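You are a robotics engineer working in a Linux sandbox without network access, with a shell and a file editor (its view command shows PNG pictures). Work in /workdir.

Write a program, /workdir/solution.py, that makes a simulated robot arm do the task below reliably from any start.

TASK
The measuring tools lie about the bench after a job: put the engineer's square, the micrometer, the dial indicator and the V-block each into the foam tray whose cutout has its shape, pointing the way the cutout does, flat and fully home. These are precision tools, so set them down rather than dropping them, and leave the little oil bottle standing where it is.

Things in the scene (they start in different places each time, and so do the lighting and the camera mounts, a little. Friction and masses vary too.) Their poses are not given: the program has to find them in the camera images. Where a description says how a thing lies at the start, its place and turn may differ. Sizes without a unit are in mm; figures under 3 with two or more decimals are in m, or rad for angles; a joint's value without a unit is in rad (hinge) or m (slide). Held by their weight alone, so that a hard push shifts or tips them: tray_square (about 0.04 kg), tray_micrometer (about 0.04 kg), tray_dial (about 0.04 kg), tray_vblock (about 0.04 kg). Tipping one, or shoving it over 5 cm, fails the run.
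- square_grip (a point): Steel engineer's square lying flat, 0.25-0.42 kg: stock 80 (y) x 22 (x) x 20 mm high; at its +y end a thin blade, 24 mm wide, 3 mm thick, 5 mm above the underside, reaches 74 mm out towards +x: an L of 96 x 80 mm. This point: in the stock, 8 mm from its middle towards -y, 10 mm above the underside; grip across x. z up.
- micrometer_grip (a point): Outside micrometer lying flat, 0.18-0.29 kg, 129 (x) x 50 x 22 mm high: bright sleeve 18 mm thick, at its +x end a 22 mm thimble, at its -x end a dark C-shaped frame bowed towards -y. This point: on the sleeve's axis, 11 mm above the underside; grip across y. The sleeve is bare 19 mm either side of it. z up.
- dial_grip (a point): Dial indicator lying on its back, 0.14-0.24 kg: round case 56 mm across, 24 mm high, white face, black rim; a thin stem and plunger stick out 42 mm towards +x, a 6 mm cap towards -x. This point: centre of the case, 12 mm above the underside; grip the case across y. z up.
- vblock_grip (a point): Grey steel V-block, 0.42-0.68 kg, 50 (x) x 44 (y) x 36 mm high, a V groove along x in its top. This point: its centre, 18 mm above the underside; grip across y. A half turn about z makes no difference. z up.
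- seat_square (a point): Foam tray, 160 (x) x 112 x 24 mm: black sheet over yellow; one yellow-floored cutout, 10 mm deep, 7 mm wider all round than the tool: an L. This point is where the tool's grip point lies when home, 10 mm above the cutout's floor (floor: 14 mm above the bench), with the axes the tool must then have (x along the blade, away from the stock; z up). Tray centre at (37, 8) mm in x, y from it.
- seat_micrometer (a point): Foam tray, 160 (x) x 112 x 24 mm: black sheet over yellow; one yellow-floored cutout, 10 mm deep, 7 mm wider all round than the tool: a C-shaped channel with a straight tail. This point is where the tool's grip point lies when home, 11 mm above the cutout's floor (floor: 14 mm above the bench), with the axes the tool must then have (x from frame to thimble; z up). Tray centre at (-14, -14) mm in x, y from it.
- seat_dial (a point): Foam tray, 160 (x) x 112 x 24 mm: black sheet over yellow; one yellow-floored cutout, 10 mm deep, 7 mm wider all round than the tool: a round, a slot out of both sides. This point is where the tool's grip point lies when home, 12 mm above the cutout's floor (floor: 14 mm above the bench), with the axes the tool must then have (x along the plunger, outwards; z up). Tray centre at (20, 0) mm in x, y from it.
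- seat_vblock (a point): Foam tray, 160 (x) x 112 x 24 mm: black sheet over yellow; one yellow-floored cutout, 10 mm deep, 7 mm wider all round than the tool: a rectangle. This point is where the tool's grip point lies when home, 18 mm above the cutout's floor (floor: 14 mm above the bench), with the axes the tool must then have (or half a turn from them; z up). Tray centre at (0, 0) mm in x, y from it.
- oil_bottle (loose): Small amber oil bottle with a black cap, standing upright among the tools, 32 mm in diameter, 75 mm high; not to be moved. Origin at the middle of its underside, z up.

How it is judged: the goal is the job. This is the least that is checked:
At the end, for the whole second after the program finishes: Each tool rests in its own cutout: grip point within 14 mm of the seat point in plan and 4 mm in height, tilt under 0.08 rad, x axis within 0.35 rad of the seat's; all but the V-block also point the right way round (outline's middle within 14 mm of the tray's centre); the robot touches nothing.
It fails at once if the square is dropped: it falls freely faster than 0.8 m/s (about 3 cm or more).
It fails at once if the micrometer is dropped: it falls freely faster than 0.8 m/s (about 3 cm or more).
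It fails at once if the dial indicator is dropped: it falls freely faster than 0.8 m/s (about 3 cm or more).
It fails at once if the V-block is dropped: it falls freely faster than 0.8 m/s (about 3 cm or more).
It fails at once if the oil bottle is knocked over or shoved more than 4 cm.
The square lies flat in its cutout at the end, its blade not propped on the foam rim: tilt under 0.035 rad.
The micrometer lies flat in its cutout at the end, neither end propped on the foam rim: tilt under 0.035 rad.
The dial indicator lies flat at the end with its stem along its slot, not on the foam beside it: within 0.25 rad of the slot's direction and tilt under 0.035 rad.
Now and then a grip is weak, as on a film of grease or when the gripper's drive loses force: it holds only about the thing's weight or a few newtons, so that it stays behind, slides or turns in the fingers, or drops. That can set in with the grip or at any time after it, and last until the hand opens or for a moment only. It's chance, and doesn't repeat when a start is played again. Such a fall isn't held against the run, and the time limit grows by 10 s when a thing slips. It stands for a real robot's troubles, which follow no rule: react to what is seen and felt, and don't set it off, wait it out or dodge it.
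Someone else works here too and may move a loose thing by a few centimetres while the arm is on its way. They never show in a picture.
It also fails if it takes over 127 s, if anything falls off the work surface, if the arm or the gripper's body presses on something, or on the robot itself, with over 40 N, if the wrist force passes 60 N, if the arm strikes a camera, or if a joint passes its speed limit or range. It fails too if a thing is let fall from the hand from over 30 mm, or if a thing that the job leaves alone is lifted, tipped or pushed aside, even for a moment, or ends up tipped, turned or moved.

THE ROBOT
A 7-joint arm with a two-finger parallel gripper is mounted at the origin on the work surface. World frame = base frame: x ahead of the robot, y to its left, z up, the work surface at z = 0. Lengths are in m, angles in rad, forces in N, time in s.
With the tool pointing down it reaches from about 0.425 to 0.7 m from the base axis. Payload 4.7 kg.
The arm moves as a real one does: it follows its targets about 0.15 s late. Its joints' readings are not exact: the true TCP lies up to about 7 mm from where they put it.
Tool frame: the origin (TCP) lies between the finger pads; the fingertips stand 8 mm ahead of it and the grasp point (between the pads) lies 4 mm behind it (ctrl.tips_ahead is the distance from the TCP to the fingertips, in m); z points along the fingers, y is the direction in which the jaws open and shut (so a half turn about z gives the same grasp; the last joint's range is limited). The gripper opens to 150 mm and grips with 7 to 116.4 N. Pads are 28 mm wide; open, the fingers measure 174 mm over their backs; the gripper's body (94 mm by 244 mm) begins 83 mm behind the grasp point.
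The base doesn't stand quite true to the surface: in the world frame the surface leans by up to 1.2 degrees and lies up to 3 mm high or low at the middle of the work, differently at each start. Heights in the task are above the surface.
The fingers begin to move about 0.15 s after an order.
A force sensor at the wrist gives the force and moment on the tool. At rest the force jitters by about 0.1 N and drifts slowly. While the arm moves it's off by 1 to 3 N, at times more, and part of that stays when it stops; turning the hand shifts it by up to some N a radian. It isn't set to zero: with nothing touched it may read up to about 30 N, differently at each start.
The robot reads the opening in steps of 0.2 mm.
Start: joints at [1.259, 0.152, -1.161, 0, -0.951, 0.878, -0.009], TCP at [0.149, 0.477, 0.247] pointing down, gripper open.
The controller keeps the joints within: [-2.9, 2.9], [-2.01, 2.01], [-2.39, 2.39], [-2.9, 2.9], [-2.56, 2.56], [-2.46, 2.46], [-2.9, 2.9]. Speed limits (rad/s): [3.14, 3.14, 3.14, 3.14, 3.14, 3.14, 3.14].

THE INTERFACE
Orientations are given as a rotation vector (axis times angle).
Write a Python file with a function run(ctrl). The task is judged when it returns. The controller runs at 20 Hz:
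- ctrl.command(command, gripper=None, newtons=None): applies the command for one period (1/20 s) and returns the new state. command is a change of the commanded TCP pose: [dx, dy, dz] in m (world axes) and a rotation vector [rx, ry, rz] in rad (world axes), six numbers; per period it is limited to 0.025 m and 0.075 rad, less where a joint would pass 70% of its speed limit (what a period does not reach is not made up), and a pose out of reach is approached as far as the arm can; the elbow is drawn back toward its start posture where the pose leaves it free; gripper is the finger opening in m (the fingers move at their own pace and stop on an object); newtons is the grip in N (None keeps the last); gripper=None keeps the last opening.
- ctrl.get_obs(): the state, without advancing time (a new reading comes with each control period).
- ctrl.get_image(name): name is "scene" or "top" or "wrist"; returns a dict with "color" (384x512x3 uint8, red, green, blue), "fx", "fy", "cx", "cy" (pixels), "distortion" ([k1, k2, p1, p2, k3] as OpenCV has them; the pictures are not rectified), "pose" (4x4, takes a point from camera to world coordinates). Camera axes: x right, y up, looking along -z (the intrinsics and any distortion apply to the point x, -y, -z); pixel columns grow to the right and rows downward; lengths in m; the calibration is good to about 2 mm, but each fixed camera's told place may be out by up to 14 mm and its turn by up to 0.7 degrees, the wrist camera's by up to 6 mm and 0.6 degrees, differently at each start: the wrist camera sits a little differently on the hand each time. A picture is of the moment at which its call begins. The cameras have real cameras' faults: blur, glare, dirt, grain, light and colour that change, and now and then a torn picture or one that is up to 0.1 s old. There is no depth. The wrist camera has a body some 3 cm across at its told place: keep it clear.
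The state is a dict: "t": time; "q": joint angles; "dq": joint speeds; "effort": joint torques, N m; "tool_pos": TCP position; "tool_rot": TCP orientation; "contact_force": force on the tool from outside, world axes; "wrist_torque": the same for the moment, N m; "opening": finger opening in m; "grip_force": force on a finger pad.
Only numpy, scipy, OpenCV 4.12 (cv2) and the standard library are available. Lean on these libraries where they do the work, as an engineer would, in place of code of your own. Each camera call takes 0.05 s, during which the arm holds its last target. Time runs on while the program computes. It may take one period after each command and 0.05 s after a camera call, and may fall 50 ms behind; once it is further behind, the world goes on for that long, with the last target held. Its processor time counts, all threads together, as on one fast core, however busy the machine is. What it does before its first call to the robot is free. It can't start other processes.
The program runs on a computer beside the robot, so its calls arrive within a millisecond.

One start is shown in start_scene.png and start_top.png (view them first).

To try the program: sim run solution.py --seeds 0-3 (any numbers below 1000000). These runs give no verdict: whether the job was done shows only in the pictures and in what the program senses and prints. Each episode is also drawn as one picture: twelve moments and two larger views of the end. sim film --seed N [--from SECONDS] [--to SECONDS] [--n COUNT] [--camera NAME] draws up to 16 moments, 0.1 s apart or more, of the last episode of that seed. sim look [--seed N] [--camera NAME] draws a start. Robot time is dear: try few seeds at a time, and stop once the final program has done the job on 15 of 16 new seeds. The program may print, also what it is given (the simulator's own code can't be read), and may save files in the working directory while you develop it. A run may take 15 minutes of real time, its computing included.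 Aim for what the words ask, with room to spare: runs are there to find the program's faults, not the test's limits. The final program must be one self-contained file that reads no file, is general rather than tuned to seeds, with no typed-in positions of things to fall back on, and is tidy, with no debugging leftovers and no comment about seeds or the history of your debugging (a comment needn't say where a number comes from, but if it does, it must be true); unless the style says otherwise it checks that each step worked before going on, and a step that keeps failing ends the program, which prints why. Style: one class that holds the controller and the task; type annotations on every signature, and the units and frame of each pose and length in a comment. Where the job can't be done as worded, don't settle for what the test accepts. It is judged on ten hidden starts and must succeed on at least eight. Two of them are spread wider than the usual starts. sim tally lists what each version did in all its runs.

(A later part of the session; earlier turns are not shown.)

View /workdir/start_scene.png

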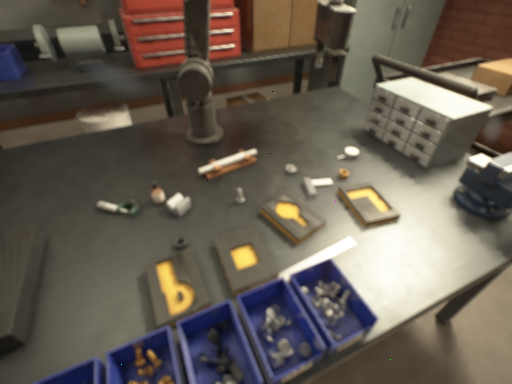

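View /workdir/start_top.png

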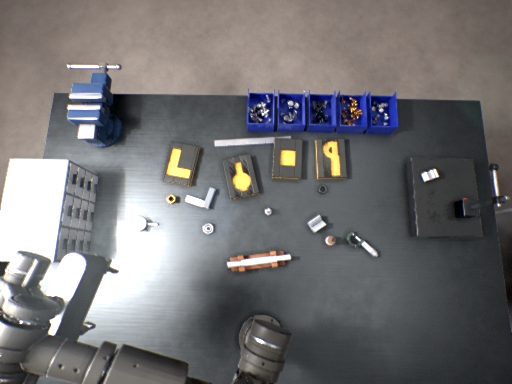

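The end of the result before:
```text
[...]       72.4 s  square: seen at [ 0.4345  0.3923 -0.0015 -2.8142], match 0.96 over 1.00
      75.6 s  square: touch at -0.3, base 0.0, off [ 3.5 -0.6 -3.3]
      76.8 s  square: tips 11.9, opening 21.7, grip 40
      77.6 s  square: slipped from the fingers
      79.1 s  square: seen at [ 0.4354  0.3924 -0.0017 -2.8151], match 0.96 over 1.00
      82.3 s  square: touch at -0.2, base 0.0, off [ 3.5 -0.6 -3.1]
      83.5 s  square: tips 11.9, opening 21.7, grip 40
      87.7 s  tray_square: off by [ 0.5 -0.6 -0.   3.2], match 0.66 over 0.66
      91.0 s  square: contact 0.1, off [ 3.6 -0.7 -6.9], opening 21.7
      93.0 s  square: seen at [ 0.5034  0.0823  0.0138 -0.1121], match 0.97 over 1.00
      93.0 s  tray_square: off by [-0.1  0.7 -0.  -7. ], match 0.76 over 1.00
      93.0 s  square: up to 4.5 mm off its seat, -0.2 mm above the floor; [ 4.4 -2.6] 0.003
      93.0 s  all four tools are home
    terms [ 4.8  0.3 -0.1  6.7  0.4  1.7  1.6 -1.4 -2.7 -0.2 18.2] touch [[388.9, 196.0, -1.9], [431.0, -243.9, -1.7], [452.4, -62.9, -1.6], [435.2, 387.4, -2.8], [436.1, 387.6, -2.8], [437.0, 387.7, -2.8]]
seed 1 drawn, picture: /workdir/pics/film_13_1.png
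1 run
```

View /workdir/pics/film_13_1.png

```bash
cd /workdir; cat > show.py <<'E'
import pickle,sys,cv2,numpy as np
rec,log,terms,poses=pickle.load(open(f'data/r_{sys.argv[1]}.pkl','rb'))
a=int(sys.argv[2]) if len(sys.argv)>2 else 11
I=[r[0]['color'][:300,:,::-1] for r in rec[a:]]
while len(I)%4:I.append(I[0]*0)
cv2.imwrite('m.png',np.vstack([np.hstack(I[k:k+4]) for k in range(0,len(I),4)]))
E
python3 show.py 199524; cat > lg.py <<'E'
import pickle,sys,numpy as np
np.set_printoptions(precision=2,suppress=True,linewidth=170)
rec,log,terms,poses=pickle.load(open(f'data/r_{sys.argv[1]}.pkl','rb'))
for o,a in log:
    if float(sys.argv[2])<=o['t']<=float(sys.argv[3]): print('%.2f'%o['t'],o['tool_pos']*1e3,'dz %.2f'%(a[0][2]*1e3),o['contact_force'],o['wrist_torque']*10,'%.1f %.1f'%(o['opening']*1e3,o['grip_force']))
E
python3 lg.py 199524 68.3 71; echo; python3 lg.py 199524 76.5 77.5; echo;  python3 lg.py 199524 83.3 85;echo; python3 lg.py 199524 43.2 45.2
```

View /workdir/m.png

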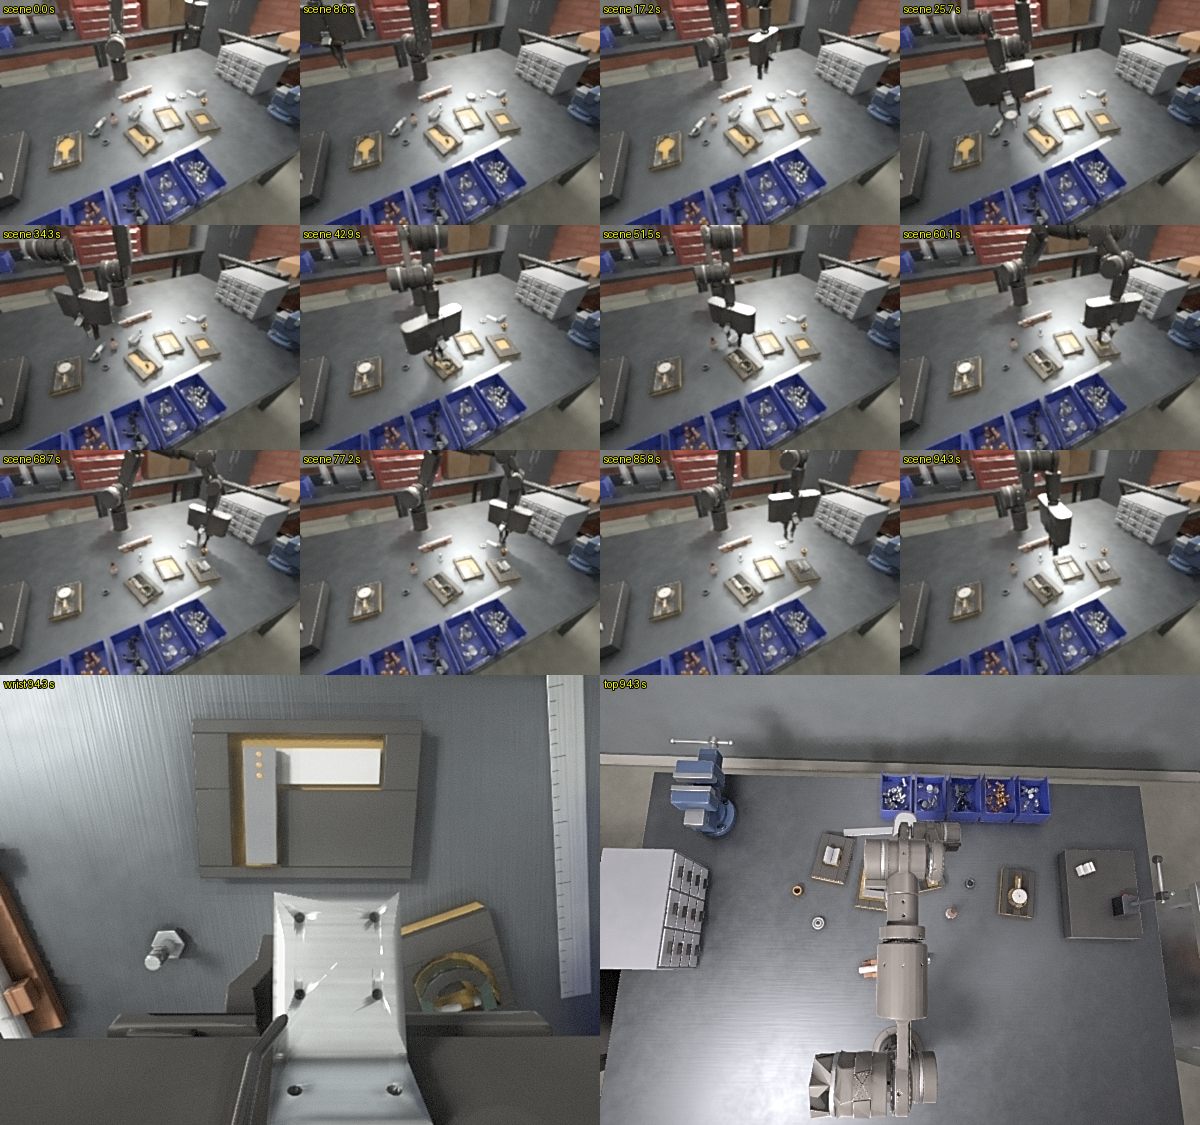

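```text
68.34 [438.63 386.64  11.78] dz -1.00 [-5.01 -4.42 -1.36] [-0.22  0.56  0.79] 32.0 0.0
68.39 [438.63 386.64  10.78] dz -1.00 [-4.82 -4.57 -1.81] [-0.24  0.67  0.79] 32.0 0.0
68.44 [438.63 386.64   9.78] dz -1.00 [-4.99 -4.59 -1.53] [-0.29  0.5   0.83] 32.0 0.0
68.49 [438.64 386.64   8.78] dz -1.00 [-5.   -4.72 -1.69] [-0.21  0.58  0.84] 32.0 0.0
68.54 [438.64 386.64   7.78] dz -1.00 [-5.21 -4.83 -1.36] [-0.27  0.55  0.86] 32.0 0.0
68.59 [438.64 386.64   6.78] dz -1.00 [-5.3  -5.11 -0.86] [-0.24  0.61  0.9 ] 32.0 0.0
68.64 [438.64 386.64   5.78] dz -1.00 [-5.05 -4.72 -1.19] [-0.25  0.54  0.84] 32.0 0.0
68.69 [438.64 386.64   4.78] dz -1.00 [-5.31 -5.21 -1.22] [-0.36  0.57  0.84] 32.0 0.0
68.74 [439.01 386.87   4.56] dz -1.00 [-3.02 -4.18  1.79] [-2.84  1.98  0.99] 32.0 2.1
68.79 [439.   386.87   4.53] dz -1.00 [-6.62 -6.2   6.94] [-4.04  5.12  1.12] 32.0 3.7
68.84 [439.01 386.88   4.5 ] dz 4.71 [-7.44 -6.86 12.59] [-6.03  8.53  0.95] 32.0 6.8
68.89 [439.01 386.88   4.5 ] dz 0.00 [-7.31 -7.04 13.46] [-6.9   8.32  1.02] 32.0 7.1
68.94 [439.01 386.88   4.5 ] dz 0.00 [-7.3  -6.98 13.66] [-6.43  8.87  1.01] 32.0 7.4
68.99 [439.01 386.88   4.49] dz 0.54 [-7.32 -6.93 13.97] [-6.6   8.73  1.02] 32.0 7.6
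69.04 [439.01 386.88   4.5 ] dz 1.97 [-7.07 -7.01 14.32] [-6.91  8.57  1.05] 32.0 7.7
69.09 [439.01 386.88   4.49] dz 3.40 [-7.23 -7.18 14.67] [-6.52  8.97  0.97] 32.0 7.9
69.14 [439.   386.87   4.5 ] dz 3.40 [-6.33 -6.52 13.44] [-5.12  6.64  0.92] 32.0 7.3
69.19 [438.99 386.86   4.56] dz 1.97 [-4.75 -4.72  5.2 ] [-0.78  0.31  0.72] 32.0 3.2
69.24 [438.98 386.86   4.64] dz 0.54 [-5.   -4.78 -0.46] [-0.41 -0.23  0.95] 32.0 0.5
69.29 [438.61 386.64   4.92] dz 0.00 [-5.17 -5.   -2.34] [0.04 0.19 0.9 ] 32.0 0.0
69.34 [437.63 385.77   6.19] dz 0.00 [-5.9  -5.34 -1.59] [-0.36  0.78  0.89] 32.0 0.0
69.39 [436.93 385.15   8.21] dz 0.00 [-5.74 -5.82 -1.65] [-0.39  0.78  0.9 ] 32.0 0.0
69.44 [436.73 385.06  10.14] dz 0.00 [-5.77 -5.22 -1.22] [-0.38  0.79  0.87] 32.0 0.0
69.49 [437.16 385.35  11.66] dz 0.00 [-5.49 -4.62 -1.76] [-0.25  0.47  0.87] 32.0 0.0
69.54 [437.59 385.75  12.88] dz 0.00 [-5.46 -4.09 -1.19] [-0.19  0.41  0.86] 32.0 0.0
69.59 [437.85 386.01  13.84] dz 0.00 [-5.67 -5.06 -1.41] [-0.15  0.56  0.86] 32.0 0.0
69.64 [438.07 386.13  14.55] dz 0.00 [-5.18 -5.19 -1.54] [-0.33  0.49  0.87] 32.0 0.0
69.69 [438.17 386.27  15.08] dz 0.00 [-5.15 -4.83 -1.3 ] [-0.18  0.64  0.87] 32.0 0.0
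69.74 [438.27 386.35  15.47] dz 0.00 [-5.07 -4.68 -1.39] [-0.26  0.55  0.87] 32.0 0.0
69.79 [438.36 386.39  15.77] dz 0.00 [-5.29 -4.61 -1.49] [-0.31  0.49  0.81] 32.0 0.0
69.84 [438.38 386.47  15.99] dz 0.00 [-5.24 -4.65 -1.65] [-0.25  0.63  0.88] 32.0 0.0
69.89 [438.44 386.47  16.15] dz 0.00 [-5.42 -4.58 -1.61] [-0.26  0.56  0.8 ] 32.0 0.0
69.94 [438.46 386.5   16.26] dz 0.00 [-5.36 -4.75 -1.46] [-0.25  0.5   0.9 ] 32.0 0.0
69.99 [438.46 386.52  16.35] dz 0.00 [-5.37 -4.97 -1.42] [-0.25  0.64  0.85] 27.3 0.0
70.04 [438.08 386.15  16.41] dz 0.00 [-4.27 -5.92 -3.34] [-1.74 -1.08  0.9 ] 21.7 40.0
70.09 [438.08 386.16  16.4 ] dz 0.00 [-4.89 -5.17 -1.95] [0.03 0.58 0.77] 21.7 40.0
70.14 [438.07 386.17  16.4 ] dz 0.08 [-5.04 -4.77 -1.6 ] [0.2  0.99 0.88] 21.7 40.0
70.19 [438.07 386.17  16.4 ] dz 0.38 [-5.07 -5.11 -1.47] [-0.91  0.06  0.84] 21.7 40.0
70.24 [438.07 386.17  16.4 ] dz 0.98 [-5.18 -4.66 -1.72] [-0.02  0.78  0.61] 21.8 14.6
70.29 [438.06 386.17  16.46] dz 1.88 [-4.76 -4.5  -2.87] [0.13 0.23 0.71] 21.8 10.1
70.34 [438.07 386.14  17.13] dz 3.00 [-5.29 -5.11 -3.25] [-0.17 -0.09  0.8 ] 21.8 9.7
70.39 [438.1  386.2   18.65] dz 4.21 [-5.42 -4.76 -3.19] [-0.19  0.02  0.77] 21.8 9.6
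70.44 [438.15 386.23  21.02] dz 5.33 [-4.95 -4.12 -3.28] [-0.08  0.1   0.85] 21.8 9.6
70.49 [438.18 386.28  24.6 ] dz 6.23 [-4.76 -4.4  -2.6 ] [-0.24  0.87  0.86] 15.1 0.0
70.54 [438.39 386.5   29.36] dz 0.00 [-4.8  -5.12 -2.08] [-0.4   0.71  0.89] 5.3 0.0
70.59 [438.98 386.97  34.34] dz 0.00 [-4.51 -4.86 -0.45] [-0.56  0.7   0.81] 1.8 0.0
70.64 [439.83 387.71  37.84] dz 0.00 [-5.1  -4.76  0.73] [-0.06  0.33  0.89] 0.7 0.0
70.69 [440.16 388.02  39.05] dz 0.00 [-4.82 -4.29 -0.51] [0.05 0.33 0.82] 0.5 0.0
70.74 [439.77 387.65  38.94] dz 0.00 [-4.56 -4.57 -1.83] [-0.15  0.35  0.84] 0.5 0.0
70.79 [439.05 387.06  38.73] dz 0.00 [-4.82 -4.34 -2.  ] [-0.41  0.74  0.82] 0.5 0.0
70.84 [438.69 386.75  38.92] dz 0.00 [-4.81 -4.62 -1.35] [-0.45  0.79  0.81] 0.5 0.0
70.89 [438.69 386.74  38.92] dz 0.00 [-4.72 -4.67 -1.56] [-0.16  0.31  0.88] 0.5 0.0
70.94 [438.53 386.62  38.8 ] dz 0.00 [-5.1  -4.81 -1.66] [-0.24  0.87  0.83] 0.5 0.0
70.99 [438.74 386.55  38.9 ] dz 0.77 [-4.89 -4.59 -1.52] [-0.07  0.46  0.74] 0.5 0.0

76.54 [439.04 386.49  15.99] dz 0.00 [-4.92 -5.02 -1.56] [-0.19  0.61  0.8 ] 32.0 0.0
76.59 [439.12 386.52  16.15] dz 0.00 [-4.8  -4.71 -1.46] [-0.28  0.56  0.7 ] 32.0 0.0
76.64 [439.16 386.56  16.26] dz 0.00 [-4.91 -5.04 -1.51] [-0.31  0.47  0.78] 32.0 0.0
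76.69 [439.18 386.61  16.34] dz 0.00 [-4.82 -4.97 -1.64] [-0.14  0.56  0.7 ] 27.3 0.0
76.74 [438.88 386.29  16.39] dz 0.00 [-4.24 -6.14 -2.37] [-1.51 -1.19  0.86] 21.7 40.0
76.79 [438.88 386.31  16.39] dz 0.00 [-4.85 -5.15 -1.75] [0.06 0.52 0.76] 21.7 40.0
76.84 [438.87 386.31  16.38] dz 0.08 [-4.95 -4.7  -1.65] [0.15 0.99 0.89] 21.7 40.0
76.89 [438.87 386.32  16.39] dz 0.38 [-4.67 -5.15 -1.49] [-0.89  0.09  0.85] 21.7 40.0
76.94 [438.86 386.32  16.38] dz 0.98 [-4.83 -4.66 -1.55] [-0.06  0.94  0.68] 21.8 17.4
76.99 [438.85 386.32  16.43] dz 1.88 [-5.12 -4.65 -3.04] [0.09 0.63 0.75] 21.8 13.6
77.04 [438.87 386.31  16.99] dz 3.00 [-5.08 -4.74 -2.86] [-0.51  0.7   0.68] 21.8 13.2
77.09 [438.91 386.38  18.42] dz 4.20 [-5.59 -4.74 -2.88] [-0.44  0.84  0.84] 21.8 13.1
77.14 [438.96 386.42  20.81] dz 5.32 [-5.3  -5.31 -3.09] [-0.34  0.91  0.85] 21.7 13.1
77.19 [438.98 386.44  24.5 ] dz 6.22 [-5.74 -4.79  0.02] [-0.65  1.21  0.87] 14.9 0.0
77.24 [439.52 386.9   29.45] dz 0.00 [-5.32 -4.91 -1.83] [-0.4   0.44  0.86] 5.3 0.0
77.29 [440.21 387.49  34.46] dz 0.00 [-5.26 -5.1  -0.12] [-0.57  0.76  0.86] 1.8 0.0
77.34 [441.05 388.23  37.92] dz 0.00 [-5.59 -3.85  0.93] [0.05 0.27 0.81] 0.7 0.0
77.39 [441.29 388.44  39.08] dz 0.00 [-4.96 -4.   -0.29] [0.03 0.29 0.8 ] 0.5 0.0
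77.44 [440.77 387.97  38.94] dz 0.00 [-5.09 -4.58 -1.6 ] [-0.18  0.43  0.73] 0.5 0.0
77.49 [439.98 387.32  38.73] dz 0.00 [-5.61 -4.64 -1.64] [-0.43  0.83  0.86] 0.5 0.0

83.34 [439.86 386.5   16.22] dz 0.00 [-4.57 -4.84 -1.95] [-0.4   0.46  0.82] 32.0 0.0
83.39 [439.87 386.55  16.3 ] dz 0.00 [-4.73 -4.56 -1.88] [-0.31  0.56  0.74] 27.3 0.0
83.44 [439.63 386.29  16.34] dz 0.00 [-4.23 -6.   -1.68] [-1.17 -1.1   0.86] 21.7 40.0
83.49 [439.63 386.3   16.34] dz 0.00 [-5.04 -4.67 -1.96] [0.01 0.74 0.77] 21.7 40.0
83.54 [439.63 386.31  16.34] dz 0.08 [-5.21 -4.6  -1.83] [0.05 0.9  0.9 ] 21.7 40.0
83.59 [439.62 386.31  16.34] dz 0.38 [-4.9  -5.04 -1.84] [-0.98  0.06  0.85] 21.7 40.0
83.64 [439.63 386.31  16.34] dz 0.98 [-5.12 -4.46 -2.02] [-0.1   0.86  0.82] 21.7 40.0
83.69 [439.62 386.31  16.37] dz 1.88 [-4.79 -4.62 -4.54] [-0.11  0.19  0.83] 21.7 40.0
83.74 [439.54 386.26  16.53] dz 3.00 [-4.85 -4.53 -6.61] [0.13 0.3  0.75] 21.7 40.0
83.79 [439.51 386.26  17.48] dz 4.20 [-5.26 -4.67 -6.7 ] [0.01 0.78 0.82] 21.7 40.0
83.84 [439.71 386.39  19.82] dz 5.32 [-5.43 -4.09 -6.62] [0.06 0.34 0.87] 21.7 40.0
83.89 [439.88 386.56  23.51] dz 6.22 [-5.83 -5.16 -6.58] [0.02 0.48 0.85] 21.7 40.0
83.94 [440.1  386.77  28.29] dz 6.82 [-6.03 -4.14 -5.07] [0.13 0.51 0.86] 21.7 40.0
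83.99 [440.36 386.97  34.02] dz 7.12 [-5.55 -4.56 -5.61] [0.01 0.43 0.85] 21.7 40.0
84.04 [440.64 387.23  40.5 ] dz 7.20 [-5.29 -3.5  -4.56] [0.44 0.8  0.81] 21.7 40.0
84.09 [441.12 387.28  47.47] dz 7.20 [-4.88 -4.41 -6.17] [0.26 0.64 0.88] 21.7 40.0
84.14 [441.65 387.19  54.66] dz 7.20 [-5.3  -4.65 -5.49] [0.11 0.4  0.81] 21.7 40.0
84.19 [442.07 387.07  61.87] dz 7.12 [-4.17 -3.9  -5.65] [0.04 0.42 0.78] 21.7 40.0
84.24 [442.41 386.87  69.03] dz 6.82 [-6.28 -4.49 -4.75] [0.04 0.46 0.83] 21.7 40.0
84.29 [442.72 386.66  76.11] dz 6.22 [-5.24 -4.51 -5.6 ] [-0.07  0.39  0.76] 21.7 40.0
84.34 [443.07 386.49  83.  ] dz 5.32 [-5.82 -5.13 -5.31] [-0.07  0.52  0.88] 21.7 40.0
84.39 [443.44 386.4   89.51] dz 4.20 [-5.01 -5.59 -5.24] [-0.05  0.49  0.84] 21.7 40.0
84.44 [443.79 386.34  95.37] dz 3.00 [-5.12 -4.9  -4.66] [-0.02  0.42  0.81] 21.7 40.0
84.49 [444.15 386.18 100.28] dz 1.88 [-5.46 -3.95 -4.87] [-0.04  0.34  0.91] 21.7 40.0
84.54 [444.46 385.9  104.07] dz 0.98 [-4.69 -4.49 -4.77] [-0.22  0.35  0.81] 21.7 40.0
84.59 [444.54 385.72 106.7 ] dz 0.38 [-5.15 -4.71 -4.11] [0.01 0.4  0.9 ] 21.7 40.0
84.64 [444.44 385.58 108.28] dz 0.08 [-5.34 -4.39 -4.39] [0.11 0.54 0.79] 21.7 40.0
84.69 [444.3  385.42 109.07] dz 0.00 [-5.13 -4.5  -4.94] [0.05 0.51 0.8 ] 21.7 40.0
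84.74 [444.15 385.26 109.36] dz 0.00 [-5.16 -4.42 -4.77] [0.11 0.56 0.83] 21.7 40.0
84.79 [444.06 385.09 109.43] dz 0.00 [-5.38 -4.52 -5.16] [0.19 0.56 0.85] 21.7 40.0
84.84 [444.11 384.79 109.54] dz 0.01 [-5.43 -4.15 -6.07] [0.39 0.83 0.8 ] 21.7 40.0
84.89 [444.56 384.18 110.08] dz 0.01 [-5.6  -4.45 -5.87] [0.82 1.1  0.74] 21.7 40.0
84.94 [445.54 382.99 111.26] dz 0.01 [-5.49 -4.21 -6.16] [0.99 1.12 0.69] 21.7 40.0
84.99 [447.21 380.98 113.16] dz 0.02 [-5.67 -4.07 -5.77] [1.21 1.21 0.7 ] 21.7 40.0

43.24 [596.53 -96.61  40.91] dz -0.70 [-3.49 -9.74 -4.4 ] [-0.36  0.43  1.78] 16.7 39.9
43.29 [596.55 -96.62  40.12] dz -0.70 [-3.36 -9.33 -4.34] [-0.34  0.39  1.7 ] 16.7 39.9
43.34 [596.73 -96.66  39.43] dz -0.70 [-3.2  -9.64 -4.16] [-0.44  0.2   1.72] 16.7 39.9
43.39 [596.77 -96.65  38.75] dz -0.70 [ -2.88 -10.22  -3.9 ] [-0.3   0.29  1.78] 16.7 39.9
43.44 [596.73 -96.65  38.02] dz -0.70 [-3.12 -9.44 -4.21] [-0.37  0.3   1.79] 16.7 39.9
43.49 [596.67 -96.65  37.28] dz -0.70 [-2.76 -9.73 -3.95] [-0.37  0.32  1.82] 16.7 39.9
43.54 [596.66 -96.63  36.56] dz -0.70 [-3.2  -9.64 -4.34] [-0.28  0.32  1.77] 16.7 39.9
43.59 [596.68 -96.64  35.87] dz -0.70 [-3.01 -9.88 -4.08] [-0.38  0.23  1.71] 16.7 39.9
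43.64 [596.69 -96.65  35.17] dz -0.70 [-2.67 -9.92 -4.13] [-0.4   0.25  1.83] 16.7 39.9
43.69 [596.68 -96.64  34.47] dz -0.70 [ -2.96 -10.36  -4.4 ] [-0.33  0.32  1.87] 16.7 39.9
43.74 [596.68 -96.65  33.76] dz -0.70 [-3.24 -9.94 -4.36] [-0.39  0.31  1.82] 16.7 39.9
43.79 [596.67 -96.64  33.06] dz -0.70 [-2.34 -9.9  -4.32] [-0.42  0.28  1.87] 16.7 39.9
43.84 [596.68 -96.64  32.36] dz -0.70 [-2.69 -9.48 -4.32] [-0.4   0.34  1.82] 16.7 39.9
43.89 [596.68 -96.65  31.66] dz -0.70 [ -2.62 -10.48  -3.74] [-0.38  0.32  1.79] 16.7 39.9
43.94 [596.68 -96.64  30.96] dz -0.70 [ -3.15 -10.06  -3.56] [-0.36  0.36  1.8 ] 16.7 39.9
43.99 [596.68 -96.64  30.26] dz -0.70 [-3.15 -9.85 -3.64] [-0.36  0.37  1.85] 16.7 39.9
44.04 [596.67 -96.65  29.56] dz -0.70 [-3.29 -9.59 -3.87] [-0.42  0.37  1.86] 16.7 39.9
44.09 [596.68 -96.64  28.86] dz -0.70 [ -3.09 -10.07  -3.75] [-0.31  0.36  1.82] 16.7 39.9
44.14 [596.68 -96.64  28.16] dz -0.70 [-2.95 -9.96 -3.96] [-0.41  0.36  1.85] 16.7 39.9
44.19 [596.68 -96.64  27.46] dz -0.70 [ -2.96 -10.06  -3.73] [-0.42  0.43  1.76] 16.7 39.9
44.24 [596.68 -96.64  26.76] dz -0.70 [-3.22 -9.74 -3.97] [-0.34  0.38  1.82] 16.7 39.9
44.29 [596.68 -96.65  26.24] dz -0.70 [-3.79 -9.69 -0.11] [0.33 1.87 1.77] 16.7 41.7
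44.34 [596.91 -96.68  26.21] dz -0.70 [-3.68 -9.74  2.18] [0.02 3.19 1.89] 16.7 42.0
44.39 [597.12 -96.72  26.16] dz 2.98 [-4.54 -9.66  4.64] [0.61 4.43 1.82] 16.7 42.7
44.44 [597.19 -96.73  26.16] dz 0.00 [-4.3  -9.63  4.67] [0.49 4.02 1.77] 16.7 42.8
44.49 [597.18 -96.73  26.16] dz 0.00 [-4.35 -9.48  4.52] [0.44 4.07 1.83] 16.7 42.7
44.54 [597.19 -96.73  26.16] dz 0.00 [-4.64 -9.38  4.81] [0.42 4.03 1.81] 16.7 42.8
44.59 [597.18 -96.73  26.16] dz 0.00 [-4.32 -9.5   4.81] [0.54 4.04 1.85] 16.7 42.8
44.64 [597.18 -96.73  26.16] dz 0.00 [-4.44 -9.37  4.76] [0.48 4.09 1.89] 16.7 42.8
44.69 [597.58 -97.1   26.27] dz 0.00 [ -3.19 -11.43   2.66] [-3.6   0.53  1.89] 20.9 2.3
44.74 [597.87 -97.88  26.28] dz 0.00 [ -2.58 -10.95   3.41] [-2.01 -0.27  1.74] 23.5 2.7
44.79 [597.88 -98.49  26.28] dz 0.00 [-1.87 -8.6   4.15] [ 4.29 -1.25  1.63] 24.6 2.9
44.84 [597.84 -98.67  26.28] dz 0.00 [-2.17 -9.78  4.03] [ 0.94 -0.61  1.62] 24.8 2.8
44.89 [597.86 -98.71  26.28] dz 0.73 [ -2.1  -10.32   3.92] [ 0.37 -0.77  1.67] 24.9 2.8
44.94 [597.86 -98.73  26.28] dz 3.12 [ -2.38 -10.15   4.18] [ 0.26 -0.8   1.7 ] 24.9 2.8
44.99 [597.86 -98.74  26.28] dz 6.83 [ -2.63 -10.18   4.11] [ 0.37 -0.79  1.63] 24.9 2.8
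45.04 [597.97 -99.07  26.3 ] dz 10.54 [-2.35 -9.75  2.39] [-0.31 -1.02  1.7 ] 26.9 2.3
45.09 [597.93 -99.56  26.94] dz 12.92 [ -2.82 -10.11  -4.66] [-0.25 -0.64  1.86] 27.7 0.0
45.14 [595.59 -99.63  31.74] dz 13.65 [-3.2  -9.38 -5.92] [-0.17  0.1   1.81] 27.8 0.0
45.19 [592.64 -99.63  42.78] dz 12.92 [-6.19 -8.29 -0.7 ] [0.29 3.7  1.78] 28.0 0.0
```

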